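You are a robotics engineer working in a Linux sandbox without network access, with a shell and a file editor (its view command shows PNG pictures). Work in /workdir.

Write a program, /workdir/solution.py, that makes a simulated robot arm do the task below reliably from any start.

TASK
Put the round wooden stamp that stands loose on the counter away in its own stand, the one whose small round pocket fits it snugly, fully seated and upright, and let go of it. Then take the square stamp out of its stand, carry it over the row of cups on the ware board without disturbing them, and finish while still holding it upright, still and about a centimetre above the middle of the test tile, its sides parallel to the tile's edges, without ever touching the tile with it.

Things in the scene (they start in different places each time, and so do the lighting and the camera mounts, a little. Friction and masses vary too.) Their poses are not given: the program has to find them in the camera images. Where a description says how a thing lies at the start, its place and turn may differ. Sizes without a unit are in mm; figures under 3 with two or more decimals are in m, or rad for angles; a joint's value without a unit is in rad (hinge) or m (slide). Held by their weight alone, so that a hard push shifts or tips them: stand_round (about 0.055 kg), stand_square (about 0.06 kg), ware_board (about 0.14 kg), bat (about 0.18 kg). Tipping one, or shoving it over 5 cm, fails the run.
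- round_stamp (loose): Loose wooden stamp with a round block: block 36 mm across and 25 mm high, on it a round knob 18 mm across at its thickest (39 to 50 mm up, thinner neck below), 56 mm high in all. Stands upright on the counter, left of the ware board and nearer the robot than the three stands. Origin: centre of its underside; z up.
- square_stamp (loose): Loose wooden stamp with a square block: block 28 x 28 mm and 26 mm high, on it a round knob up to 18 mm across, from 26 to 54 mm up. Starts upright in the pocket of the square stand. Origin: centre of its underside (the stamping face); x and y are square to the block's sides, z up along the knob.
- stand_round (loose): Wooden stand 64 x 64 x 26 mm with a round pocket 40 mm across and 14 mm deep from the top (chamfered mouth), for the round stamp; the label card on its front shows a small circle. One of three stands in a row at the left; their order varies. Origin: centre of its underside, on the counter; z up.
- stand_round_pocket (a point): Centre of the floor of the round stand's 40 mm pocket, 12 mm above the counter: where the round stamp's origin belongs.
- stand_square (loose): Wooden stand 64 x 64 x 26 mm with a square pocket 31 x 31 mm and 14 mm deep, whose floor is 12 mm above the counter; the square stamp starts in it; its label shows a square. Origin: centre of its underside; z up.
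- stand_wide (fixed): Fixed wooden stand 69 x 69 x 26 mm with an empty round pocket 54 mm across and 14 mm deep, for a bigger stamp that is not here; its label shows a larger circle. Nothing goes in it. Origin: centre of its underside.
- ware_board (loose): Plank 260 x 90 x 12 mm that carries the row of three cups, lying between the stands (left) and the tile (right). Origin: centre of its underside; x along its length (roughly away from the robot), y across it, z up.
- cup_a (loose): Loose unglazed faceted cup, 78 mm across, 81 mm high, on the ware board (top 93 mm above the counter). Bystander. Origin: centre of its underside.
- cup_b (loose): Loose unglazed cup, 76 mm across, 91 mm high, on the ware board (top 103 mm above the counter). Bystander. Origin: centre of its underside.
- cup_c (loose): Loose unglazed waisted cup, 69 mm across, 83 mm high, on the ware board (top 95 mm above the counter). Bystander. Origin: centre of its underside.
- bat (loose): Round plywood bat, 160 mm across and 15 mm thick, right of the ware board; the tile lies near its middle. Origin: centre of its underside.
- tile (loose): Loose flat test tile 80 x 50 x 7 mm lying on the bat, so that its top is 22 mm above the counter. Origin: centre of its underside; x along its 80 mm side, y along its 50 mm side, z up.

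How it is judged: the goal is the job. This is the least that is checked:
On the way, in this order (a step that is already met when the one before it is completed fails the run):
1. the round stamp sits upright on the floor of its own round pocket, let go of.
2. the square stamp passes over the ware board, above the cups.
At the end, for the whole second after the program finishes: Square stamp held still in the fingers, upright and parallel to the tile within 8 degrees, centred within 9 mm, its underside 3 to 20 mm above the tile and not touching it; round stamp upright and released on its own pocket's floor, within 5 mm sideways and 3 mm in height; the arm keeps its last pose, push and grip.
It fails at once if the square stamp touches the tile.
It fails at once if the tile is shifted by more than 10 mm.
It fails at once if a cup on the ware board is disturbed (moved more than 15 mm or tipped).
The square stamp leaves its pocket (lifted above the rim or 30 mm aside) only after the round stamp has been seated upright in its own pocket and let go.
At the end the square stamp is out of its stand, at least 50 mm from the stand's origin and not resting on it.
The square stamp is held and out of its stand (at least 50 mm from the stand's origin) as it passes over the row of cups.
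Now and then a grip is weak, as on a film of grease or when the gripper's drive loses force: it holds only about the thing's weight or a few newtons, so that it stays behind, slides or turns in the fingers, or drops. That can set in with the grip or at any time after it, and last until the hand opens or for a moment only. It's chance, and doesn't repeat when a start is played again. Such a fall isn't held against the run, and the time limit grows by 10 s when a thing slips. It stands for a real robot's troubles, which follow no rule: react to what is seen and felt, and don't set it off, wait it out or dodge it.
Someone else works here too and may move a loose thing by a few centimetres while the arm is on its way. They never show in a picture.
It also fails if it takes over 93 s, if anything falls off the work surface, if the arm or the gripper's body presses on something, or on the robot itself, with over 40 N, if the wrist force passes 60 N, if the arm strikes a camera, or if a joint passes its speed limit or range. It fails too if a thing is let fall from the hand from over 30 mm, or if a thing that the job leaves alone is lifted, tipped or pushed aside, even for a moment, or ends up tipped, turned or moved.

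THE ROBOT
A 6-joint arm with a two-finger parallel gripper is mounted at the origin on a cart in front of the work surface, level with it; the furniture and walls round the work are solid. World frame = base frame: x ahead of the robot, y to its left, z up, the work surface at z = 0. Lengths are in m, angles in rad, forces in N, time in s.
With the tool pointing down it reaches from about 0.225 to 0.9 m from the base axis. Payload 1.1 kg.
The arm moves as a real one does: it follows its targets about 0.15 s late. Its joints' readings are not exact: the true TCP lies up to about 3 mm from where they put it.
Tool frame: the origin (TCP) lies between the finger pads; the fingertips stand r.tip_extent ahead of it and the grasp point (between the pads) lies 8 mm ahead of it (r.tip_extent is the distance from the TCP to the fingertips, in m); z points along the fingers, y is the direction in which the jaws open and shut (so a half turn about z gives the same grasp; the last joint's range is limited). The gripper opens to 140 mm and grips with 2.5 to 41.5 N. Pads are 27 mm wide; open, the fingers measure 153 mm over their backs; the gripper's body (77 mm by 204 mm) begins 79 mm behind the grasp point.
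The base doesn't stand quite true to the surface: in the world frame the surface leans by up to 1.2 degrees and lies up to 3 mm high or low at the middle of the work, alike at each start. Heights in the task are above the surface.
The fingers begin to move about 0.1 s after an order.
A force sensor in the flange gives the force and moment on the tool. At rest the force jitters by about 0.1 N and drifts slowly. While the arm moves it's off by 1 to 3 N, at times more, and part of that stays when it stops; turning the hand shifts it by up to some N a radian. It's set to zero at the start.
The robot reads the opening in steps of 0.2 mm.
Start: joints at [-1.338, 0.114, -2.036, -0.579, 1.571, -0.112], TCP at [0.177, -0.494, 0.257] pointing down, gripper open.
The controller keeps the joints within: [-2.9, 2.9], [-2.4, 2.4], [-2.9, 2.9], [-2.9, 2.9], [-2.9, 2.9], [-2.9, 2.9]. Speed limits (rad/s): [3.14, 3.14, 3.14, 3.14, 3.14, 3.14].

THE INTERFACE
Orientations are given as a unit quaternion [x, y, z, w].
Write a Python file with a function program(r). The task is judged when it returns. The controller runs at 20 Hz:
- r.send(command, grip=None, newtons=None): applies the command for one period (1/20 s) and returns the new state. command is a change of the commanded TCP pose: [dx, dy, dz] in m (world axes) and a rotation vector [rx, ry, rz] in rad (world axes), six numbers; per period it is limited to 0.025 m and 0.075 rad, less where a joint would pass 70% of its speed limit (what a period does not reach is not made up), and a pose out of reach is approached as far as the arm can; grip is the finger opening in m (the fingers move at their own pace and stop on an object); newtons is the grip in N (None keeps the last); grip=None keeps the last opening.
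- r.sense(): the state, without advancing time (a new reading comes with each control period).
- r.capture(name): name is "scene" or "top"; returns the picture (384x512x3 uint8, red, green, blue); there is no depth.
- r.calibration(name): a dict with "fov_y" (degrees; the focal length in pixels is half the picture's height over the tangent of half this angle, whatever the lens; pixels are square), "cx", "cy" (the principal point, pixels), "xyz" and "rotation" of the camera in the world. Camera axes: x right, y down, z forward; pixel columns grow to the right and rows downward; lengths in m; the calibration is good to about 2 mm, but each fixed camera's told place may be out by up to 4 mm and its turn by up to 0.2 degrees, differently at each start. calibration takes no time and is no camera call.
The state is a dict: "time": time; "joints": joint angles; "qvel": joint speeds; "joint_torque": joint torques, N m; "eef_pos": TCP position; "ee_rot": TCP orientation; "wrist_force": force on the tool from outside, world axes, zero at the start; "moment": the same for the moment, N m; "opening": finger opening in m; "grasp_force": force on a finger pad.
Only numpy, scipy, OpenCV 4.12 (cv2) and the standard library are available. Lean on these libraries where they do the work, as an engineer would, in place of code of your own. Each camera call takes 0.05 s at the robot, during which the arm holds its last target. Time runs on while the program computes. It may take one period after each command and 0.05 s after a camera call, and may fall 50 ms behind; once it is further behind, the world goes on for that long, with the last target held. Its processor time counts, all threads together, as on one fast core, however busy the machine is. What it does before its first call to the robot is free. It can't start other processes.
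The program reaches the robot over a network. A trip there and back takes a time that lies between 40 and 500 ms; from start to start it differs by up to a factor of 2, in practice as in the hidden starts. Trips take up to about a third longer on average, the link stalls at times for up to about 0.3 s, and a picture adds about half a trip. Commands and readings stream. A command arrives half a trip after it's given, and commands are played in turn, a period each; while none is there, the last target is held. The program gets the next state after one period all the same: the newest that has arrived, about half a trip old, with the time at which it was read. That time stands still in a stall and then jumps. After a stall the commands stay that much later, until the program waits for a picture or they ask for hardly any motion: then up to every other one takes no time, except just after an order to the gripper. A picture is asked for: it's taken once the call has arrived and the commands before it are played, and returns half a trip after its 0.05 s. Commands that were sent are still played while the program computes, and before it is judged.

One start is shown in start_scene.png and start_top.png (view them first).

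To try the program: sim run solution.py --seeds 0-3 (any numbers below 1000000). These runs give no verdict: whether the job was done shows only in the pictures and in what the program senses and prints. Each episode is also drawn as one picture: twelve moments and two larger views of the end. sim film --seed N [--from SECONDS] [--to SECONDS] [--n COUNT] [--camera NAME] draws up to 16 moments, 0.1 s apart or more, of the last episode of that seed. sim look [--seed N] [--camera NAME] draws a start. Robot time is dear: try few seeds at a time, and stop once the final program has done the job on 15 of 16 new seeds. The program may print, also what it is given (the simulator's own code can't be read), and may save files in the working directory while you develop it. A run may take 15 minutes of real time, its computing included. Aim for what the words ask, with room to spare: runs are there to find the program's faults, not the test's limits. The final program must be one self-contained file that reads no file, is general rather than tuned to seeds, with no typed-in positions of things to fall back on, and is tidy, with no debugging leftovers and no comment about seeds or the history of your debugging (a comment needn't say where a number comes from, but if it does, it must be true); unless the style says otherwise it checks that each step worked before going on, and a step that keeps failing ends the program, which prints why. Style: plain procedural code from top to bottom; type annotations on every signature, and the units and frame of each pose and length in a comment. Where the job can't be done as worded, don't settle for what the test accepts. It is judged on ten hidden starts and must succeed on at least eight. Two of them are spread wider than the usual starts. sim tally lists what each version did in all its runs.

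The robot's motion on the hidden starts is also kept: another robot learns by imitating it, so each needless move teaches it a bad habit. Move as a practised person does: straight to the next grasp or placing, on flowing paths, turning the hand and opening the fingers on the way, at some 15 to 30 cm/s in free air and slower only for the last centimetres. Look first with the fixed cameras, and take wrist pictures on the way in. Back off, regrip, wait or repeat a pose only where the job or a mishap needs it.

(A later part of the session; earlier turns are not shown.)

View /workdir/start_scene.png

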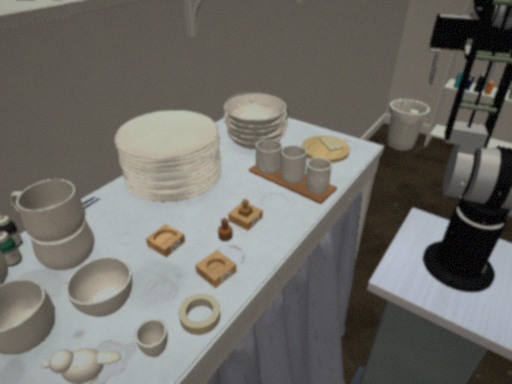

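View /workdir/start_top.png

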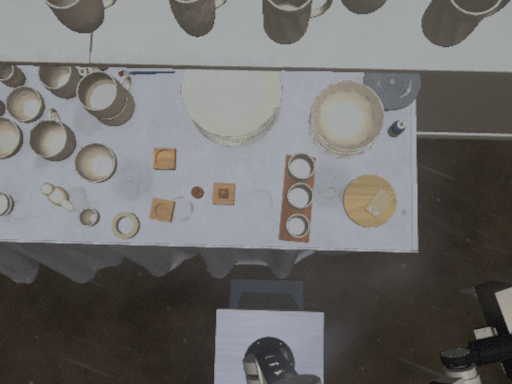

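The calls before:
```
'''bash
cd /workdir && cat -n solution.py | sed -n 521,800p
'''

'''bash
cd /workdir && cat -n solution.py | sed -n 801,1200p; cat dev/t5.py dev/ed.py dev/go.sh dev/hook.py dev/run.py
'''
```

```text
   521	    return movers if presence(drawing, movers) > 0.2 else None
   522	
   523	
   524	def shift_of(cell: Cell, found: list[Body] | None) -> float:
   525	    """How far (m) things were found from where they were known to be; infinite if unseen."""
   526	    return float(apart(found[0].pose.pos, pose_of(cell, found[0].name).pos)) if found else np.inf
   527	
   528	
   529	def relocate(cell: Cell, view: View, names: list[str]) -> float:
   530	    """Follow things that someone may have moved; return how far (m), infinite if unseen."""
   531	    found = locate(cell, view, names, 30)
   532	    distance = shift_of(cell, found)
   533	    if found and distance > 0.0015:
   534	        for body in found:
   535	            note(cell, view.camera, body.name, body.pose)
   536	    return distance
   537	
   538	
   539	def measure_hold(cell: Cell, view: View) -> bool:
   540	    """Find where the held stamp is between the fingers; True if it has slid."""
   541	    stamp = all_bodies(cell, view)[cell.hold.name]
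   542	    drawings = [surroundings(cell, view, [stamp], 8)]
   543	    guess = best_of(drawings, [displaced([stamp], k * RISE[0]) for k in range(-8, 7, 2)])
   544	    seen = refine(drawings, guess, RISE)[0].pose
   545	    slid = abs(seen.pos[2] - stamp.pose.pos[2]) > 0.0025
   546	    if slid:
   547	        cell.hold = cell.hold._replace(pose=relative(view.hand, seen))
   548	    return slid
   549	
   550	
   551	def calibrate(cell: Cell) -> None:
   552	    """Fit the cameras' poses and the counter's plane to all sightings of things and gripper."""
   553	    def adjusted(x: Array) -> tuple[dict[str, Camera], Array]:
   554	        cameras = {name: cam._replace(pose=Pose(cam.pose.pos + error[:3] * 0.003,
   555	                                                spin(error[3:] * 0.002) @ cam.pose.rot))
   556	                   for (name, cam), error in zip(cell.told.items(), x[:12].reshape(2, 6))}
   557	        slope = x[13:] * 0.01
   558	        return cameras, np.r_[x[12] * 0.003 - slope[0] * 0.5, slope]  # hinged half a metre out
   559	
   560	    def errors(x: Array) -> Array:
   561	        cameras, plane = adjusted(x)
   562	        off = [project(cameras["scene"], unproject(cameras["top"], plane, top.pixel, top.height)) - pixel
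   563	               for top, pixel in cell.pairs]
   564	        off += [project(cameras[name], point) - pixel for name, point, pixel in cell.marks]
   565	        return np.concatenate([x, np.ravel(off) / 0.25])  # all in standard deviations
   566	
   567	    cell.cameras, cell.plane = adjusted(least_squares(errors, np.zeros(15), loss="soft_l1", f_scale=2, ftol=1e-3).x)
   568	
   569	
   570	def mark_hand(cell: Cell, view: View) -> None:
   571	    """Record at which pixel a picture shows the middle of the gripper's housing."""
   572	    cam, middle = cell.cameras[view.camera], view.hand.rot @ HOUSING.centre
   573	    point = view.hand.pos + middle
   574	    across = cam.pose.rot[:, :2].T * ((point - cam.pose.pos) @ cam.pose.rot[:, 2]) / cam.focal  # m per pixel
   575	    hand = all_bodies(cell, view)["hand"]
   576	    if all(camera != view.camera for camera, _, _ in cell.marks):
   577	        drawing = draw(surroundings(cell, view, [hand], 7), [hand])
   578	        dark = 1 - 2 * np.minimum(drawing.image[..., 1] / (drawing.backdrop[..., 1] + 1), 1)
   579	        black = (drawing.paint == drawing.paints["hand black"]).mean(0, dtype=np.float32)
   580	        hand = hand._replace(pose=Pose(view.hand.pos + best_shift(dark, black, 7) @ across, view.hand.rot))
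   581	    drawing = surroundings(cell, view._replace(hand=hand.pose), [hand], 4)
   582	    hand, = refine([drawing], [hand], np.c_[across, np.zeros((2, 3))])
   583	    if np.linalg.norm(hand.pose.pos - view.hand.pos) > 0.02:
   584	        raise StepFailed(f"the {view.camera} picture does not show the gripper where the arm says it is")
   585	    cell.marks.append((view.camera, point, project(cam, hand.pose.pos + middle)))
   586	
   587	
   588	def capture(r: Robot, cell: Cell, camera: str) -> View:
   589	    """Take a picture, and bring it to the first picture's exposure."""
   590	    image = LINEAR[r.capture(camera)]
   591	    state = r.sense()
   592	    if camera in cell.backdrop:
   593	        first, now = cell.backdrop[camera][::4, ::4], image[::4, ::4]
   594	        bright = first[..., 1] > np.percentile(first[..., 1], 70)
   595	        image = image / np.median(now[bright] / first[bright], axis=0)
   596	    return View(camera, image, hand_pose(r, state), state["opening"])
   597	
   598	
   599	def look(r: Robot, cell: Cell, from_top: bool = False) -> View:
   600	    """Take a scene picture once the arm is still, and correct the calibration from the gripper in it.
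   601	
   602	    With from_top, a top picture is used for the calibration as well.
   603	    """
   604	    for _ in range(TRIES):
   605	        hold_still(r, SETTLE)
   606	        views = [capture(r, cell, camera) for camera in (["top", "scene"] if from_top else ["scene"])]
   607	        if np.linalg.norm(views[0].hand.pos - cell.target.pos) < 0.004:
   608	            for view in views:
   609	                mark_hand(cell, view)
   610	            calibrate(cell)
   611	            return views[-1]
   612	    raise StepFailed("the arm does not get where it is sent")
   613	
   614	
   615	# ---------------------------------------------------------------- the first look
   616	
   617	def balanced(image: Array) -> Array:
   618	    """A picture scaled so that its commonest bright colour, the counter's, is (1, 1, 1)."""
   619	    some = image[::4, ::4].reshape(-1, 3)
   620	    return image / np.median(some[some[:, 1] > np.percentile(some[:, 1], 75)], axis=0)
   621	
   622	
   623	def tint(image: Array) -> Array:
   624	    """Blue over red per pixel: 1 on the counter, less on the tile and least on wood."""
   625	    light = balanced(image) + 0.03
   626	    return light[..., 2] / light[..., 0]
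   627	
   628	
   629	def wood_in(image: Array) -> Array:
   630	    """The mask (0 or 1) of wood-coloured pixels, leaving out the dark brown floor."""
   631	    light = balanced(image)
   632	    wood = (tint(image) < 0.55) & (light[..., 0] - light[..., 2] > 0.09)
   633	    return cv2.medianBlur(wood.astype(np.uint8), 3)
   634	
   635	
   636	def edges_in(image: Array) -> Array:
   637	    """The mask of pixels where a picture's brightness changes."""
   638	    grey = np.log(cv2.GaussianBlur(image.mean(2), (0, 0), 0.8) + 10)
   639	    return cv2.morphologyEx(grey, cv2.MORPH_GRADIENT, np.ones((3, 3))) > 0.08
   640	
   641	
   642	def is_bare(cell: Cell, camera: str, points: Array, radius: int) -> Array:
   643	    """Whether a camera's backdrop is plain counter for radius pixels round world points (m)."""
   644	    image = cell.backdrop[camera]
   645	    bare = ~edges_in(image) & (np.abs(balanced(image)[..., 1] - 1) < 0.2)
   646	    bare = cv2.erode(bare.astype(np.uint8), disc(radius))
   647	    pixels = np.clip(project(cell.cameras[camera], points), 0, np.subtract(PICTURE_SIZE, 1)).astype(int)
   648	    return bare[pixels[..., 1], pixels[..., 0]] > 0
   649	
   650	
   651	def disc(radius: int) -> Array:
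   652	    """A round kernel (radius in pixels)."""
   653	    return cv2.getStructuringElement(cv2.MORPH_ELLIPSE, (2 * radius + 1, 2 * radius + 1))
   654	
   655	
   656	def rectangle(cell: Cell, pixels: Array, height: float) -> tuple[Pose, float, float]:
   657	    """World pose on the counter, length and width (m) of what top-picture pixels show at a height (m)."""
   658	    points = unproject(cell.cameras["top"], cell.plane, pixels, height)
   659	    centre, sides, angle = cv2.minAreaRect(points[:, :2].astype(np.float32))
   660	    yaw = np.radians(angle + 90 * (sides[1] > sides[0]))
   661	    return Pose(above_counter(cell, np.array(centre), 0), turn(yaw)), max(sides), min(sides)
   662	
   663	
   664	def patches(cell: Cell, mask: Array, height: float, least: float, most: float) -> list[Pose]:
   665	    """World poses of a top-picture mask's patches with both sides between least and most (m)."""
   666	    contours = cv2.findContours(mask.astype(np.uint8), cv2.RETR_EXTERNAL, cv2.CHAIN_APPROX_NONE)[0]
   667	    found = [rectangle(cell, contour[:, 0], height) for contour in contours if len(contour) > 12]
   668	    return [pose for pose, length, width in found if least < width and length < most]
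   669	
   670	
   671	def exactly(count: int, what: str, found: list[Pose]) -> list[Pose]:
   672	    """Insist on the expected number of finds."""
   673	    if len(found) != count:
   674	        raise StepFailed(f"looked for {what} and found {len(found)}")
   675	    return found
   676	
   677	
   678	def find_tile(cell: Cell, top: View) -> None:
   679	    """Find the bat, and the paler tile on it, in a clear top picture."""
   680	    wood = cv2.morphologyEx(wood_in(top.image), cv2.MORPH_OPEN, disc(2))
   681	    bat, = exactly(1, "the bat", patches(cell, wood, BAT_TOP, 0.14, 0.18))
   682	    grid = np.stack(np.meshgrid(*map(np.arange, PICTURE_SIZE)), -1)
   683	    on_bat = apart(unproject(cell.cameras["top"], cell.plane, grid, BAT_TOP), bat.pos) < 0.074
   684	    shade = cv2.blur(tint(top.image), (3, 3))
   685	    plywood, clay = np.percentile(shade[on_bat], [40, 88])
   686	    tile, = exactly(1, "the tile", patches(cell, on_bat & (shade > (plywood + clay) / 2), TILE_TOP, 0.035, 0.1))
   687	    note(cell, "top", "bat", bat)
   688	    note(cell, "top", "tile", raised(tile, BAT_TOP))
   689	
   690	
   691	def fit_tile(cell: Cell, top: View) -> None:
   692	    """Sharpen the tile's pose in a clear top picture."""
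   693	    tile = [body_of(cell, "tile")]
   694	    note(cell, "top", "tile", refine([surroundings(cell, top, tile, 4)], tile, SLIDE_AND_TURN)[0].pose)
   695	
   696	
   697	def find_rest(cell: Cell, top: View) -> None:
   698	    """Find the three stands (not yet told apart), the round stamp and the ware board."""
   699	    wood = wood_in(top.image)
   700	    thick = cv2.morphologyEx(wood, cv2.MORPH_OPEN, disc(4))
   701	    stands = exactly(3, "the three stands", patches(cell, thick, STAND_TOP, 0.052, 0.078))
   702	    for name, pose in zip(STANDS, stands):
   703	        note(cell, "top", name, Pose(pose.pos, turn(square_to(yaw_of(pose.rot)))))
   704	
   705	    pixels = np.argwhere(wood)[:, ::-1]
   706	    points = unproject(cell.cameras["top"], cell.plane, pixels, 0.012)
   707	    bat = pose_of(cell, "bat").pos
   708	    other = (points[:, 1] > bat[1]) & (apart(points, bat) > 0.09) & (np.abs(points[:, 0] - bat[0]) < 0.25)
   709	    for pose in stands:
   710	        other &= np.abs((points - pose.pos) @ pose.rot)[:, :2].max(1) > 0.041
   711	
   712	    def wood_nearby(pose: Pose) -> int:
   713	        return int((np.abs(apart(points[other], pose.pos) - 0.033) < 0.008).sum())
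   714	
   715	    small = sorted(patches(cell, thick, 0.02, 0.025, 0.044), key=wood_nearby)  # bits of the board come last
   716	    stamp, = exactly(1, "the round stamp", small[:1])
   717	    note(cell, "top", ROUND, stamp)
   718	
   719	    other &= (points[:, 1] < min(p.pos[1] for p in stands + [stamp])) & (apart(points, stamp.pos) > 0.028)
   720	    if other.sum() < 100:
   721	        raise StepFailed("did not find the ware board")
   722	    note(cell, "top", "ware_board", rectangle(cell, pixels[other], 0.012)[0])
   723	
   724	
   725	def paint_out(cell: Cell, view: View, margin: int) -> Array:
   726	    """A picture with bare counter over the stamps, stands and bat, and margin pixels round them."""
   727	    mask = np.zeros(view.image.shape[:2], np.uint8)
   728	    for body in [body_of(cell, name) for name in cell.things if name != "ware_board"]:
   729	        drawing = blank_drawing(cell, view, [body], 0)
   730	        (u0, v0), (u1, v1) = drawing.box
   731	        mask[v0:v1, u0:u1] |= outline(drawing, [body]) > 0
   732	    mask = cv2.dilate(mask, disc(margin)) > 0
   733	    bare = (cv2.inRange(balanced(view.image), (0.75,) * 3, (1.25,) * 3) > 0) & ~mask
   734	    total = cv2.blur(view.image * bare[..., None], (61, 61))
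   735	    share = cv2.blur(bare.astype(np.float32), (61, 61))
   736	    picture = view.image.copy()
   737	    picture[mask] = total[mask] / (share[mask, None] + 1e-6)
   738	    return picture
   739	
   740	
   741	def sight_twice(cell: Cell, top: View, scene: View, names: list[str], reach: int) -> None:
   742	    """Locate things from the top, and keep where the scene picture shows them for the calibration."""
   743	    for body in locate(cell, top, names, 0) or []:
   744	        note(cell, "top", body.name, body.pose)
   745	    found = locate(cell, scene, names, reach)
   746	    if found:
   747	        cell.pairs.append((cell.things[names[0]], project(cell.cameras["scene"], found[0].pose.pos)))
   748	
   749	
   750	def tell_stands_apart(cell: Cell, views: list[View]) -> None:
   751	    """Give each stand the name whose pocket, or stamp, fits the pictures best."""
   752	    places = [cell.things[name] for name in STANDS]
   753	    cost = np.zeros((3, 3))
   754	    for i, place in enumerate(STANDS):
   755	        stand = body_of(cell, place)
   756	        stamp = Body(SQUARE, SHAPES[SQUARE], raised(stand.pose, POCKET_FLOOR))
   757	        drawings = [surroundings(cell, view, [stand, stamp], 2) for view in views]
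   758	        for j, name in enumerate(STANDS):
   759	            guess = [stand._replace(solids=SHAPES[name])] + [stamp] * (name == OWN_STAND[SQUARE])
   760	            cost[i, j] = np.square(misfit(drawings, guess)).sum()
   761	    for i, j in zip(*linear_sum_assignment(cost)):
   762	        cell.things[STANDS[j]] = places[i]
   763	    note(cell, "top", SQUARE, raised(pose_of(cell, OWN_STAND[SQUARE]), POCKET_FLOOR))
   764	
   765	
   766	def find_clutter(cell: Cell) -> KDTree:
   767	    """Points (x, y) (m, world frame) on the outlines of the tall ware beside and behind the work.
   768	
   769	    Large outlines in the top picture count, unless the scene camera sees bare counter through
   770	    the space above them.
   771	    """
   772	    edges = edges_in(cell.backdrop["top"])
   773	    _, label, stats, _ = cv2.connectedComponentsWithStats(cv2.dilate(edges.astype(np.uint8), np.ones((3, 3))))
   774	    edges &= (stats[:, 2:4].max(1) > 45)[label]
   775	    points = unproject(cell.cameras["top"], cell.plane, np.argwhere(edges)[:, ::-1], 0.02)
   776	    board = pose_of(cell, "ware_board")
   777	    off_board = (np.abs((points - board.pos) @ board.rot)[:, :2] > (0.15, 0.09)).any(1)
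   778	    points = points[off_board & (points[:, 0] > board.pos[0])]
   779	    above = points + np.multiply.outer(np.arange(0.07, 0.145, 0.01), UP)[:, None]
   780	    return KDTree(points[~is_bare(cell, "scene", above, 1).any(0), :2])
   781	
   782	
   783	def survey(r: Robot) -> Cell:
   784	    """Find everything with both cameras before the arm moves."""
   785	    told = {}
   786	    for name, softening in (("top", 0.95), ("scene", 0.45)):
   787	        given = r.calibration(name)
   788	        pose = Pose(np.array(given["xyz"]), Rotation.from_quat(given["rotation"]).as_matrix())
   789	        focal = PICTURE_SIZE[1] / 2 / np.tan(np.radians(given["fov_y"]) / 2)
   790	        told[name] = Camera(pose, focal, np.array([given["cx"], given["cy"]]), softening)
   791	    cell = Cell(told, dict(told), hand_pose(r, r.sense()))
   792	    top, scene = views = [capture(r, cell, name) for name in told]
   793	    find_tile(cell, top)
   794	    find_rest(cell, top)
   795	    cell.backdrop = {view.camera: paint_out(cell, view, 10) for view in views}
   796	    sight_twice(cell, top, scene, [ROUND], 7)
   797	    calibrate(cell)
   798	    tell_stands_apart(cell, views)
   799	    for names in (["stand_round"], ["stand_square", SQUARE], ["stand_wide"], ["bat"]):
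   800	        sight_twice(cell, top, scene, names, 0)
```

```text
   801	    fit_tile(cell, top)
   802	    if len(cell.pairs) < 3:
   803	        raise StepFailed("the two cameras do not show the same things")
   804	    calibrate(cell)
   805	    cell.backdrop = {view.camera: paint_out(cell, view, 2) for view in views}
   806	    cell.clutter = find_clutter(cell)
   807	    return cell
   808	
   809	
   810	# ---------------------------------------------------------------- moving
   811	
   812	def hold_still(r: Robot, seconds: float, done: Callable[[State], bool] = lambda state: False) -> bool:
   813	    """Keep the pose for some seconds, or until a state satisfies done; True if one did."""
   814	    return any(done(r.send(np.zeros(6))) for _ in range(round(seconds / PERIOD)))
   815	
   816	
   817	def move(r: Robot, cell: Cell, legs: list[Leg], opening: float | None = None,
   818	         stop: Callable[[State], bool] = lambda state: False) -> bool:
   819	    """Take the hand through legs with rounded corners, setting the opening (m) on the way.
   820	
   821	    Returns False if a state that satisfies stop cut the move short.
   822	    """
   823	    start = cell.target
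   824	    knots = np.array([np.r_[p.pos, turn_between(start.rot, p.rot)] for p in [start] + [leg.pose for leg in legs]])
   825	    spans = [max(np.linalg.norm(d[:3]) / leg.speed, np.linalg.norm(d[3:]) / TURN_SPEED, 1e-6)
   826	             for d, leg in zip(np.diff(knots, axis=0), legs)]
   827	    window = np.hanning(10)[1:-1]
   828	    times = np.arange(2 - len(window), sum(spans) / PERIOD + len(window)) * PERIOD
   829	    path = [np.convolve(np.interp(times, np.cumsum([0] + spans), k), window / window.sum(), "valid")
   830	            for k in knots.T]
   831	    for point in np.column_stack(path):
   832	        old, new = cell.target, Pose(point[:3], spin(point[3:]) @ start.rot)
   833	        shift = new.pos - old.pos + (new.rot - old.rot)[:, 2] * r.tip_extent  # of the TCP
   834	        cell.target = new
   835	        if stop(r.send(np.r_[shift, turn_between(old.rot, new.rot)], grip=opening)):
   836	            return False
   837	    return True
   838	
   839	
   840	def underhang(cell: Cell, rot: Array) -> float:
   841	    """How far (m) the held stamp hangs below the fingertips with the hand turned as rot."""
   842	    if not cell.hold:
   843	        return 0.0
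   844	    return max(0.0, -lowest_z(SHAPES[cell.hold.name], compose(Pose(np.zeros(3), rot), cell.hold.pose)))
   845	
   846	
   847	def route(cell: Cell, start: Pose, goal: Pose) -> list[Leg]:
   848	    """Legs of the hand between world poses: in front of tall ware, and arching over cups and stamps."""
   849	    line = np.linspace(start.pos, goal.pos, 61)
   850	    share = np.linspace(0, 1, len(line))
   851	    bends = set()
   852	    room = cell.clutter.query(line[:, :2], [3])[0][:, 0]
   853	    tightest = int(room.argmin())
   854	    if room[tightest] < min(0.06, room[0] - 0.003, room[-1] - 0.003):
   855	        line[:, 0] -= np.interp(share, [0, share[tightest], 1], [0, 0.075 - room[tightest], 0])
   856	        bends.add(tightest)
   857	
   858	    board = pose_of(cell, "ware_board")  # obstacles: foot (m, world frame), berth (m), safe height (m)
   859	    obstacles = [(board.pos + board.rot[:, 0] * x, 0.078, CUP_TOP + 0.035) for x in np.linspace(-0.09, 0.09, 5)]
   860	    obstacles += [(pose_of(cell, name).pos, 0.052, STAMP_HEIGHT + 0.018) for name in OWN_STAND if name in cell.things]
   861	    needed = np.full(len(line), -np.inf)  # the fingertips' lowest safe z, m
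   862	    hang = max(underhang(cell, start.rot), underhang(cell, goal.rot))
   863	    for foot, berth, height in obstacles:
   864	        distance = apart(line, foot)
   865	        if distance.min() < berth:
   866	            close = distance < 1.3 * berth  # leaves room for the rounded corners
   867	            needed[close] = np.maximum(needed[close], foot[2] + height + hang)
   868	    low = np.flatnonzero(needed > line[:, 2] + 0.002)
   869	    if len(low) and apart(start.pos, goal.pos) > 0.02:
   870	        first, last = low[0], low[-1]
   871	        line[:, 2] = np.interp(share, [-1e-6, share[first], share[last], 1 + 1e-6],
   872	                               [start.pos[2], needed.max(), max(needed.max(), line[last, 2]), goal.pos[2]])
   873	        bends |= {first, last}
   874	    rotvec = turn_between(start.rot, goal.rot)
   875	    return [Leg(Pose(line[i], spin(rotvec * share[i]) @ start.rot), FAST) for i in sorted(bends)] + [Leg(goal, FAST)]
   876	
   877	
   878	def has_slipped(cell: Cell, state: State) -> bool:
   879	    """Whether the fingers have closed past what they should be holding."""
   880	    return cell.hold is not None and state["opening"] < cell.hold.width - 0.005
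   881	
   882	
   883	def travel(r: Robot, cell: Cell, goal: Pose, opening: float | None = None) -> bool:
   884	    """Rise clear and take the hand to a world pose; False if a held stamp slips on the way."""
   885	    clear = STAND_TOP + 0.02 if cell.hold else POCKET_FLOOR + STAMP_HEIGHT + 0.008
   886	    lift = clear - height_of(cell, cell.target.pos) + underhang(cell, cell.target.rot)
   887	    start = raised(cell.target, max(lift, 0.0) if apart(goal.pos, cell.target.pos) > 0.005 else 0.0)
   888	    if move(r, cell, [Leg(start, NEAR)] + route(cell, start, goal), opening, lambda s: has_slipped(cell, s)):
   889	        return True
   890	    hold_still(r, 0.3)  # the arm comes to rest
   891	    return False
   892	
   893	
   894	def clearance(cell: Cell, hand: Pose, opening: float, ignore: str) -> float:
   895	    """The room to spare (m, negative if short) round the gripper and wrist at a world pose."""
   896	    grid = np.array([[x, y, z] for x in (-1, 1) for y in np.linspace(-1, 1, 19) for z in (-1, 1)])
   897	    elbow = compose(forearm_pose(hand), Pose(np.array([-0.135, 0, 0.2]), np.eye(3))).pos  # under the wrist's pitch joint
   898	    bulk = np.vstack([(HOUSING.centre + grid * HOUSING.half) @ hand.rot.T + hand.pos,
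   899	                      corners_of([BRACKET, WRIST], hand), elbow])
   900	    tips = corners_of(fingers(opening), hand)
   901	    points, margin = np.vstack([bulk, tips]), np.r_[np.full(len(bulk), 0.01), np.full(len(tips), 0.001)]
   902	    gaps = cell.clutter.query(points[:, :2], [3])[0][:, 0]
   903	    gaps[points[:, 2] > CLUTTER_TOP] = np.inf
   904	    for _, solids, pose in [body_of(cell, name) for name in cell.things if name != ignore]:
   905	        for s in [s for s in solids if s.paint != "pocket"]:
   906	            offset = np.abs((points - pose.pos) @ pose.rot - s.centre)
   907	            if s.kind != BOX:
   908	                offset[:, :2] = np.linalg.norm(offset[:, :2], axis=1, keepdims=True)
   909	            gaps = np.minimum(gaps, (offset - s.half).max(1))
   910	    return float(min((gaps - margin).min(), np.hypot(*elbow[:2]) - 0.15))
   911	
   912	
   913	def roomiest(cell: Cell, options: list[Pose], opening: float, ignore: str) -> Pose:
   914	    """The first of the hand's world poses that has room, or else the one with the most."""
   915	    rooms = []
   916	    for option in options:
   917	        rooms.append(clearance(cell, option, opening, ignore))
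   918	        if rooms[-1] >= 0:
   919	            break
   920	    return options[int(np.argmax(rooms))]
   921	
   922	
   923	# ---------------------------------------------------------------- gripping and letting go
   924	
   925	def upright_turns(near: float) -> list[Array]:
   926	    """Upright orientations of the hand, those least turned from a yaw (rad) first."""
   927	    return [turn(yaw) for yaw in sorted(np.radians(np.arange(-90, 91, 15)), key=lambda a: abs(a - near))]
   928	
   929	
   930	def grasp_pose(cell: Cell, name: str) -> Pose:
   931	    """The hand's world pose for gripping an upright stamp."""
   932	    stamp = pose_of(cell, name)
   933	    turns = upright_turns(0.0)
   934	    if name == SQUARE:
   935	        yaw = square_to(yaw_of(stamp.rot))
   936	        turns = [turn(yaw, lean) for lean in np.radians([0, 8, 16, 24])] + [turn(yaw - np.copysign(np.pi / 2, yaw))]
   937	    # In a leaning hand it is the pads' lower corner that keeps the height.
   938	    options = [Pose(stamp.pos + (TIP_HEIGHT[name] + abs(rot[2, 0]) * PAD_HALF_WIDTH) * UP, rot) for rot in turns]
   939	    return roomiest(cell, options, GRIP_WIDTH[name] + JAW_ROOM, name)
   940	
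   941	
   942	def let_go(r: Robot, cell: Cell) -> None:
   943	    """Open the fingers from round whatever is between them."""
   944	    width = r.sense()["opening"]
   945	    r.send(np.zeros(6), grip=width + JAW_ROOM)
   946	    if not hold_still(r, 2.0, lambda state: state["opening"] > width + 0.002):
   947	        raise StepFailed("the fingers do not open")
   948	    cell.hold = None
   949	
   950	
   951	def grip(r: Robot, cell: Cell, name: str, grasp: Pose, width: float) -> bool:
   952	    """Come down to a world pose and grip a stamp where it is width (m) wide; False if that fails."""
   953	    limit = r.sense()["wrist_force"][2] + 2 * CONTACT
   954	    above = min(0.03, cell.target.pos[2] - grasp.pos[2])
   955	    legs = [Leg(raised(grasp, above), NEAR), Leg(raised(grasp, 0.006), NEAR), Leg(grasp, CLOSE)]
   956	    if not move(r, cell, legs, stop=lambda state: state["wrist_force"][2] > limit):
   957	        move(r, cell, [Leg(raised(cell.target, 0.03), NEAR)])
   958	        return False
   959	    r.send(np.zeros(6), grip=0.0, newtons=GRIP_FORCE[name])
   960	    hold_still(r, 2.0, lambda s: s["opening"] < width + (0.001 if s["grasp_force"] > 1.2 else -0.005))
   961	    state = r.sense()
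   962	    if abs(state["opening"] - width) > 0.003:
   963	        let_go(r, cell)
   964	        return False
   965	    pos, rot = relative(hand_pose(r, state), pose_of(cell, name))
   966	    if tilt_of(pose_of(cell, name).rot) < 0.01:
   967	        rot = grasp.rot.T @ turn(yaw_of(grasp.rot))  # square to the jaws
   968	    cell.hold = Hold(name, Pose(pos * (1, 0, 1), rot), state["opening"])  # midway between them
   969	    del cell.things[name]
   970	    return True
   971	
   972	
   973	def hand_for(cell: Cell, origin: Array, rot: Array) -> Pose:
   974	    """The hand's world pose, turned as rot, that puts the held stamp's origin at a world point (m)."""
   975	    return Pose(origin - rot @ cell.hold.pose.pos, rot)
   976	
   977	
   978	def with_stand(cell: Cell, name: str) -> list[str]:
   979	    """A stamp's name, after that of its own stand if it is seated in it."""
   980	    stamp, stand = pose_of(cell, name), pose_of(cell, OWN_STAND[name])
   981	    seated = np.linalg.norm(stamp.pos - stand.pos - POCKET_FLOOR * UP) < 0.005 and tilt_of(stamp.rot) < 0.01
   982	    return [OWN_STAND[name], name] if seated else [name]
   983	
   984	
   985	def approach(r: Robot, cell: Cell, name: str) -> View | None:
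   986	    """Bring the open hand just over an upright stamp; return the picture taken there, None if it is gone."""
   987	    for _ in range(TRIES):
   988	        hover = raised(grasp_pose(cell, name), STAMP_HEIGHT + 0.02 - TIP_HEIGHT[name])
   989	        travel(r, cell, hover, GRIP_WIDTH[name] + JAW_ROOM)
   990	        view = look(r, cell, from_top=not cell.marks)
   991	        if cell.things[name].camera == "top" and is_hidden(cell, view, with_stand(cell, name)[0]):
   992	            return view  # the top camera's last sight of it has to do
   993	        distance = relocate(cell, view, with_stand(cell, name))
   994	        if distance == np.inf:
   995	            break
   996	        if distance < 0.01:
   997	            return view
   998	    return None
   999	
  1000	
  1001	# ---------------------------------------------------------------- after a mishap
  1002	
  1003	def step_aside(r: Robot, cell: Cell) -> list[View]:
  1004	    """Draw the hand back off the counter, and return clear top and scene pictures."""
  1005	    front = pose_of(cell, "ware_board").pos[0] - 0.24  # m, world x
  1006	    y = np.copysign(max(abs(cell.target.pos[1]), 0.22), cell.target.pos[1])
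  1007	    travel(r, cell, Pose(np.array([front, y, 0.17]), turn(0.0) @ (cell.hold.pose.rot.T if cell.hold else np.eye(3))))
  1008	    hold_still(r, SETTLE)
  1009	    return [capture(r, cell, camera) for camera in ("top", "scene")]
  1010	
  1011	
  1012	def is_clear(cell: Cell, points: Array, gap: float) -> Array:
  1013	    """Whether world points (m) are over gap (m) from the footprint of every resting thing."""
  1014	    gaps = []
  1015	    for _, (base, *_), pose in [body_of(cell, name) for name in cell.things]:
  1016	        offset = np.abs((points - pose.pos) @ pose.rot) - base.half
  1017	        gaps.append(offset[..., :2].max(-1) if base.kind == BOX else apart(points, pose.pos) - base.half[0])
  1018	    return np.min(gaps, axis=0) > gap
  1019	
  1020	
  1021	def find_fallen(r: Robot, cell: Cell, name: str) -> None:
  1022	    """Find a stamp that is not where it should be, upright or not, with both cameras."""
  1023	    near = above_counter(cell, cell.target.pos, 0)
  1024	    cell.things.pop(name, None)
  1025	    top, _ = views = step_aside(r, cell)
  1026	    for stamp, stand in OWN_STAND.items():
  1027	        relocate(cell, top, with_stand(cell, stamp) if stamp in cell.things else [stand])
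  1028	    blob = [Body(name, [solid(CYLINDER, "wood", 32, 32, 0, 25)], Pose(near, np.eye(3)))]
  1029	    blob = search(cell, top, blob, 110)
  1030	    if presence(surroundings(cell, top, blob, 8), blob) < 0.1:
  1031	        raise StepFailed(f"the {name} has fallen out of sight or among the cups")
  1032	    drawings = [surroundings(cell, view, blob, 18) for view in views]
  1033	    pixel = project(cell.cameras["top"], blob[0].pose.pos + BLOCK_MIDDLE * UP)
  1034	
  1035	    def guesses(turns: list[Array], middle: float) -> list[list[Body]]:
  1036	        blocks = [unproject(cell.cameras["top"], cell.plane, pixel, floor + middle) for floor in (0, BAT_TOP, STAND_TOP)]
  1037	        return [[Body(name, SHAPES[name], Pose(block - BLOCK_MIDDLE * rot[:, 2], rot))]
  1038	                for block in blocks for rot in turns]
  1039	
  1040	    headings = np.radians(np.arange(0, 360, 30))
  1041	    upright = best_of(drawings, guesses([turn(yaw) for yaw in headings[:3]], BLOCK_MIDDLE))
  1042	    upright = refine(drawings, upright, ANY_WAY[[0, 1, 2, 5]])
  1043	    lying = best_of(drawings, guesses([turn(yaw, np.pi / 2) for yaw in headings], BLOCK_WIDTH[name] / 2))
  1044	    tilted = best_of(drawings, [refine(drawings, guess, ANY_WAY) for guess in (upright, lying)])
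  1045	    pose = (upright if tilt_of(tilted[0].pose.rot) < np.radians(12) else tilted)[0].pose
  1046	    on_counter = is_clear(cell, pose.pos + BLOCK_MIDDLE * pose.rot[:, 2], 0.008)
  1047	    note(cell, "top", name, pose)
  1048	    if on_counter:
  1049	        cell.things[name] = cell.things[name]._replace(height=pose.pos[2] - lowest_z(SHAPES[name], pose))
  1050	
  1051	
  1052	def stand_up(r: Robot, cell: Cell, name: str) -> bool:
  1053	    """Grip a toppled stamp with a leaning hand, lean the other way and set it on its base."""
  1054	    stamp = pose_of(cell, name)
  1055	    axis, tilt = stamp.rot[:, 2], tilt_of(stamp.rot)
  1056	    heading, swing = np.arctan2(axis[1], axis[0]), min(tilt, np.radians(76))
  1057	    along, width = (BLOCK_MIDDLE, BLOCK_WIDTH[name]) if tilt > np.radians(60) else (KNOB_HEIGHT, KNOB_WIDTH)
  1058	    middle = stamp.pos + along * axis
  1059	    options = []
  1060	    for lean in swing * np.array([0.5, 0.35, 0.6]):
  1061	        for rot in sorted((turn(heading, -lean), turn(heading + np.pi, lean)), key=lambda rot: abs(yaw_of(rot))):
  1062	            tips = middle - 0.008 * rot[:, 2]
  1063	            tips[2] = max(tips[2], above_counter(cell, tips, 0.003 + np.sin(lean) * PAD_HALF_WIDTH)[2])
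  1064	            if abs(yaw_of(rot) - np.arctan2(tips[1], tips[0])) < 2.3:  # within the last joint's range
  1065	                options.append(Pose(tips, rot))
  1066	    opening = width + 0.018
  1067	    grasp = roomiest(cell, options, opening, name)
  1068	    if clearance(cell, grasp, opening, name) < -0.004:
  1069	        raise StepFailed(f"the {name} has toppled where the fingers cannot get at it")
  1070	    travel(r, cell, raised(grasp, 0.065), opening)
  1071	    if not grip(r, cell, name, grasp, width):
  1072	        return False
  1073	
  1074	    righted = spin(swing * np.cross(axis, UP) / np.sin(tilt)) @ grasp.rot
  1075	    offsets = sorted(np.array([[x, y, 0] for x in range(-5, 6) for y in range(-5, 6)]) * 0.025, key=np.linalg.norm)
  1076	    spots = np.array([above_counter(cell, middle + offset, 0) for offset in offsets])
  1077	    free = is_bare(cell, "top", spots, 9) & is_clear(cell, spots, 0.04) & (cell.clutter.query(spots[:, :2])[0] > 0.08)
  1078	    options = []
  1079	    for spot in spots[free][:12]:
  1080	        for rot in (turn(yaw) @ righted for yaw in np.sign(yaw_of(righted)) * np.radians([0, -45, -90, 45])):
  1081	            if abs(yaw_of(rot)) < 2.0:
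  1082	                options.append(Pose(spot + (underhang(cell, rot) + 0.001) * UP, rot))
  1083	    if not options:
  1084	        raise StepFailed(f"there is no room to stand the {name} up")
  1085	    down = roomiest(cell, options, opening, name)
  1086	    limit = r.sense()["wrist_force"][2] + 2 * CONTACT
  1087	    if not travel(r, cell, raised(down, 0.05)):
  1088	        return False
  1089	    move(r, cell, [Leg(raised(down, 0.01), NEAR), Leg(down, SLOW)], stop=lambda s: s["wrist_force"][2] > limit)
  1090	    placed = compose(cell.target, cell.hold.pose)
  1091	    let_go(r, cell)
  1092	    move(r, cell, [Leg(raised(cell.target, 0.06), NEAR)])
  1093	    note(cell, "scene", name, Pose(above_counter(cell, placed.pos, 0), turn(yaw_of(down.rot))))
  1094	    return tilt - swing < np.radians(36)  # it rocks onto its base from there
  1095	
  1096	
  1097	def is_caught(r: Robot, cell: Cell) -> bool:
  1098	    """After a slip, whether the fingers have caught the square stamp again by its knob."""
  1099	    opening = r.sense()["opening"]
  1100	    if cell.hold.name != SQUARE or not 0.011 < opening < cell.hold.width - 0.005:
  1101	        return False
  1102	    pos, rot = cell.hold.pose
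  1103	    cell.hold = Hold(SQUARE, Pose(-0.042 * rot[:, 2] + (pos - (pos @ rot[:, 2]) * rot[:, 2]), rot), opening)
  1104	    return True
  1105	
  1106	
  1107	def recover(r: Robot, cell: Cell, name: str, was: Sighting) -> None:
  1108	    """Find a stamp that has left the fingers: still where it was picked up, or fallen."""
  1109	    cell.hold, cell.things[name] = None, was
  1110	    if shift_of(cell, locate(cell, look(r, cell), [name], 8)) > 0.004:
  1111	        find_fallen(r, cell, name)
  1112	
  1113	
  1114	# ---------------------------------------------------------------- the job
  1115	
  1116	def pick_up(r: Robot, cell: Cell, name: str, seen: bool = False) -> Sighting:
  1117	    """Get a stamp into the fingers, and return where it stood; seen says the hand is over it already."""
  1118	    for _ in range(TRIES):
  1119	        if tilt_of(cell.things[name].rot) < 0.01 or stand_up(r, cell, name):
  1120	            if seen or approach(r, cell, name):
  1121	                was = cell.things[name]
  1122	                if grip(r, cell, name, grasp_pose(cell, name), GRIP_WIDTH[name]):
  1123	                    return was
  1124	        seen, cell.hold = False, None
  1125	        find_fallen(r, cell, name)
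  1126	    raise StepFailed(f"could not grip the {name}")
  1127	
  1128	
  1129	def seat(r: Robot, cell: Cell) -> bool:
  1130	    """Carry the held round stamp down onto its pocket's floor; False if it is lost on the way."""
  1131	    depth = STAND_TOP - POCKET_FLOOR
  1132	    for _ in range(TRIES):
  1133	        floor = pose_of(cell, "stand_round").pos + POCKET_FLOOR * UP
  1134	        options = [hand_for(cell, floor, rot) for rot in upright_turns(yaw_of(cell.target.rot))]
  1135	        seated = roomiest(cell, options, KNOB_WIDTH + JAW_ROOM, ROUND)
  1136	        if not travel(r, cell, raised(seated, depth + 0.03)):
  1137	            return False
  1138	        view = look(r, cell)
  1139	        if has_slipped(cell, r.sense()):
  1140	            return False
  1141	        moved = relocate(cell, view, ["stand_round"])
  1142	        measure_hold(cell, view)
  1143	        if moved > 0.01:
  1144	            continue
  1145	        seated = hand_for(cell, pose_of(cell, "stand_round").pos + POCKET_FLOOR * UP, seated.rot)
  1146	        limit = r.sense()["wrist_force"][2] + CONTACT
  1147	
  1148	        def has_ended(state: State) -> bool:
  1149	            return state["wrist_force"][2] > limit or has_slipped(cell, state)
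  1150	
  1151	        legs = [Leg(raised(seated, depth + 0.012), NEAR), Leg(raised(seated, depth + 0.003), CLOSE),
  1152	                Leg(raised(seated, -0.002), SLOW)]
  1153	        if move(r, cell, legs, stop=has_ended):
  1154	            hold_still(r, 1.2, has_ended)
  1155	        if has_slipped(cell, r.sense()):
  1156	            return False
  1157	        if hand_pose(r, r.sense()).pos[2] - seated.pos[2] < depth / 2:
  1158	            return True
  1159	    raise StepFailed("the round stamp does not go into its pocket")
  1160	
  1161	
  1162	def put_round_stamp_away(r: Robot, cell: Cell) -> bool:
  1163	    """Seat the round stamp and check it from over the square one; True if that one was seen there."""
  1164	    for _ in range(TRIES):
  1165	        was = pick_up(r, cell, ROUND)
  1166	        if seat(r, cell):
  1167	            let_go(r, cell)
  1168	            note(cell, "scene", ROUND, raised(pose_of(cell, "stand_round"), POCKET_FLOOR))
  1169	            view = approach(r, cell, SQUARE)
  1170	            if view and (is_hidden(cell, view, ROUND) or shift_of(cell, locate(cell, view, [ROUND], 8)) < 0.006):
  1171	                return True
  1172	            find_fallen(r, cell, ROUND)
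  1173	        else:
  1174	            recover(r, cell, ROUND, was)
  1175	        if OWN_STAND[ROUND] in with_stand(cell, ROUND):
  1176	            return False
  1177	    raise StepFailed("could not seat the round stamp")
  1178	
  1179	
  1180	def over_tile(cell: Cell, gap: float) -> Pose:
  1181	    """The hand's world pose that holds the square stamp square to the tile, gap (m) above it."""
  1182	    tile = pose_of(cell, "tile")
  1183	    yaw = square_to(yaw_of(tile.rot), float(np.clip(yaw_of(cell.target.rot), -0.2, 0.2)))
  1184	    return hand_for(cell, tile.pos + (TILE_TOP - BAT_TOP + gap) * UP, turn(yaw) @ cell.hold.pose.rot.T)
  1185	
  1186	
  1187	def has_tile_moved(cell: Cell, view: View) -> bool:
  1188	    """Whether a scene picture shows the bat or the tile away from where they were."""
  1189	    return any(0.008 < shift_of(cell, locate(cell, view, names, 20)) < np.inf for names in (["bat", "tile"], ["tile"]))
  1190	
  1191	
  1192	def present(r: Robot, cell: Cell) -> bool:
  1193	    """Carry the held square stamp over the cups to just above the tile; False if it slips."""
  1194	    if not travel(r, cell, over_tile(cell, 0.024)):
  1195	        return False
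  1196	    view = look(r, cell, from_top=True)
  1197	    if has_tile_moved(cell, view):
  1198	        top, _ = step_aside(r, cell)
  1199	        find_tile(cell, top)
  1200	        fit_tile(cell, top)
import sys,glob;sys.path[:0]=['.','dev']
from off import *
C=[geo.load(s)['cal']['top'] for s in geo.SEEDS]
cam=Camera(Pose(np.mean([c['xyz'] for c in C],0),Rotation.from_quat([c['rotation'] for c in C]).mean().as_matrix()),geo.f(C[0]),np.array([C[0]['cx'],C[0]['cy']]),.95)
T=[];st=[];P=[]
for f in sorted(glob.glob('looks/t*.png')):
    im=cv2.imread(f)[...,::-1].copy();cell=Cell({'top':cam},{'top':cam},None);v=View('top',LINEAR[im],None,0)
    try: find_tile(cell,v);find_rest(cell,v)
    except StepFailed as e: print(f,e)
    l=balanced(v.image);t=cv2.blur(tint(v.image),(3,3));d=cv2.blur(l[...,0]-l[...,2],(3,3))
    def at(n,a,off=0): p=pose_of(cell,n);u=project(cam,p.pos+p.rot[:,0]*off+.02*UP).round().astype(int);return a[u[1],u[0]]
    if len(cell.things)==7:
        st.append([np.percentile(d[285:330,20:200],99.5),at(ROUND,d),at('bat',t,.068),max(at(n,t,.026) for n in STANDS),at('tile',t),at('tile',t)-at('bat',t,.068),len(patches(cell,cv2.morphologyEx(wood_in(v.image),cv2.MORPH_OPEN,disc(4)),.02,.025,.044))])
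        P.append([pose_of(cell,n).pos[:2] for n in cell.things])
    T.append(cv2.resize(overlay(cell,im,'top',2)[230:530,220:860],None,fx=.42,fy=.42,interpolation=cv2.INTER_AREA))
print('floor R-B, stamp R-B, bat tint, stand tint, tile tint, diff, n small');print(np.percentile(st,[0,5,50,95,100],axis=0).round(2))
print(list(cell.things));print(np.min(P,0).round(2).tolist());print(np.max(P,0).round(2).tolist())
T+=[T[0]*0]*(-len(T)%8);cv2.imwrite('m.png',np.vstack([np.hstack(T[i:i+8]) for i in range(0,len(T),8)])[...,::-1])
import re
def sub_def(name,new,fn='solution.py'):
    s=open(fn).read()
    m=re.search(r'^def '+name+r'\(.*?(?=^(def |class |# ---|[A-Z_]+ =)|\Z)',s,re.S|re.M)
    assert m,name
    open(fn,'w').write(s[:m.start()]+(new.strip('\n')+'\n\n\n' if new.strip() else '')+s[m.end():])
def rep(a,b,fn='solution.py'):
    s=open(fn).read();assert s.count(a)==1,(s.count(a),a);open(fn,'w').write(s.replace(a,b))
#!/bin/bash
cd /workdir; sim run dev/run.py --seeds $1 > last.log; cat last.log >> all.log; cat last.log
python3 - <<'F'
import re,os
for b in re.split(r'(?m)^(?=seed \d+:)',open('last.log').read()):
    m=re.match(r'seed (\d+):',b);k=re.search(r'KEY (\S+)',b)
    if m and k: os.rename(f'data/r_{k[1]}.pkl',f'data/run{m[1]}.pkl')
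F
# emulate a lost grip: open the fingers n periods after the first grip of a stamp, then shut them again
import json
WHO,N=json.load(open('/workdir/dev/hook.json'))
H={'n':None}
_g=S.grip
def g_(r,cell,name,*a):
    o=_g(r,cell,name,*a)
    if o and name==WHO and H['n'] is None: H['n']=0
    return o
S.grip=g_
_s=P.send
def send_(s,c,grip=None,newtons=None):
    if H['n'] is not None:
        H['n']+=1
        if H['n']==N: grip=s.r.sense()['opening']+.0015;print('   HOOK: let go')
        if H['n']==N+1: grip=0.0
    return _s(s,c,grip,newtons)
P.send=send_
"""runs solution.py with logging"""
import sys,pickle,time,copy,types,numpy as np
S=types.ModuleType('solution');sys.modules['solution']=S
exec(compile(open('/workdir/solution.py').read(),'solution.py','exec'),S.__dict__)
import os
LOG={'states':[],'shots':[],'ev':[]}
class P:
    def __init__(s,r): s.r=r;s.tip_extent=r.tip_extent
    def calibration(s,n): LOG.setdefault('cal',{})[n]=c=s.r.calibration(n);return c
    def sense(s): return s.r.sense()
    def send(s,c,grip=None,newtons=None):
        st=s.r.send(c,grip=grip,newtons=newtons);LOG['states'].append((np.array(c),grip,st));return st
    def capture(s,n):
        im=s.r.capture(n);LOG['shots'].append((n,im,s.r.sense()));return im
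R=None
def mm(a): return (np.asarray(a)*1000).round(1).tolist()
def ev(name,cell,view,a): LOG['ev'].append((name,len(LOG['shots']),{k:copy.copy(v) for k,v in vars(cell).items() if k!='backdrop'},view._replace(image=None),[x for x in a if isinstance(x,(str,list))]))
def wrap(name,after):
    if not hasattr(S,name): return
    f=getattr(S,name)
    def g(*a,**k):
        c=time.process_time()
        cell=next((x for x in a if isinstance(x,S.Cell)),None);view=next((x for x in a if isinstance(x,S.View)),None)
        if view is not None: ev(name,cell,view,a)
        h0=cell.hold.pose if cell and cell.hold else None
        o=f(*a,**k);print('%5.2f %s(%.2f)'%(R.sense()['time'],name,time.process_time()-c),after(o,a,h0));return o
    setattr(S,name,g)
def pl(c): return 'plane L %.1f R %.1f'%(1e3*c.plane@[1,.5,.25],1e3*c.plane@[1,.5,-.3])
def st():
    s=R.sense();return 'open %.1f gf %.1f F %s tip %s'%(s['opening']*1e3,s['grasp_force'],s['wrist_force'].round(1),mm(S.hand_pose(R,s).pos))
def ori(c): return 'yaw %.0f lean %.0f'%(np.degrees(S.yaw_of(c.target.rot)),np.degrees(np.arccos(min(1,c.target.rot[2,2]))))
wrap('survey',lambda o,a,h:(LOG.update(backdrop=o.backdrop),pl(o)+' '+' '.join('%s%s'%(n,np.round(mm(S.pose_of(o,n).pos[:2])).astype(int)) for n in o.things))[1])
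wrap('look',lambda o,a,h:pl(a[1])+' lag %s '%mm(o.hand.pos-a[1].target.pos)+ori(a[1]))
wrap('relocate',lambda o,a,h:'%s moved %s presence %.2f'%(a[2],mm(o),PR[0]))
wrap('measure_hold',lambda o,a,h:'%s -> %s %s'%(mm(h.pos),mm(a[0].hold.pose.pos),o))
for n in('grip','seat','present','is_caught','recover'): wrap(n,lambda o,a,h:'%s %s'%(o,st()))
wrap('has_tile_moved',lambda o,a,h:o)
_pres=S.presence;PR=[0]
def pres(*a): PR[0]=_pres(*a);return PR[0]
S.presence=pres
_loc=S.locate
def loc(cell,view,names,reach):
    o=_loc(cell,view,names,reach)
    if cell.clutter is not None and reach!=30: print('      locate',names,'shift %.1f presence %.2f'%(1e3*S.shift_of(cell,o),PR[0]))
    return o
S.locate=loc
wrap('find_fallen',lambda o,a,h:(mm(S.pose_of(a[1],a[2]).pos),S.pose_of(a[1],a[2]).rot[:,2].round(2)))
wrap('stand_up',lambda o,a,h:(o,st()))
if os.path.exists('/workdir/dev/hook.py'): exec(open('/workdir/dev/hook.py').read())
def program(r):
    global R
    R=P(r)
    try: S.program(R)
    finally:
        key='%.6f'%LOG['cal']['top']['xyz'][0];print('KEY',key)
        pickle.dump(LOG,open('/workdir/data/r_%s.pkl'%key,'wb'))
```

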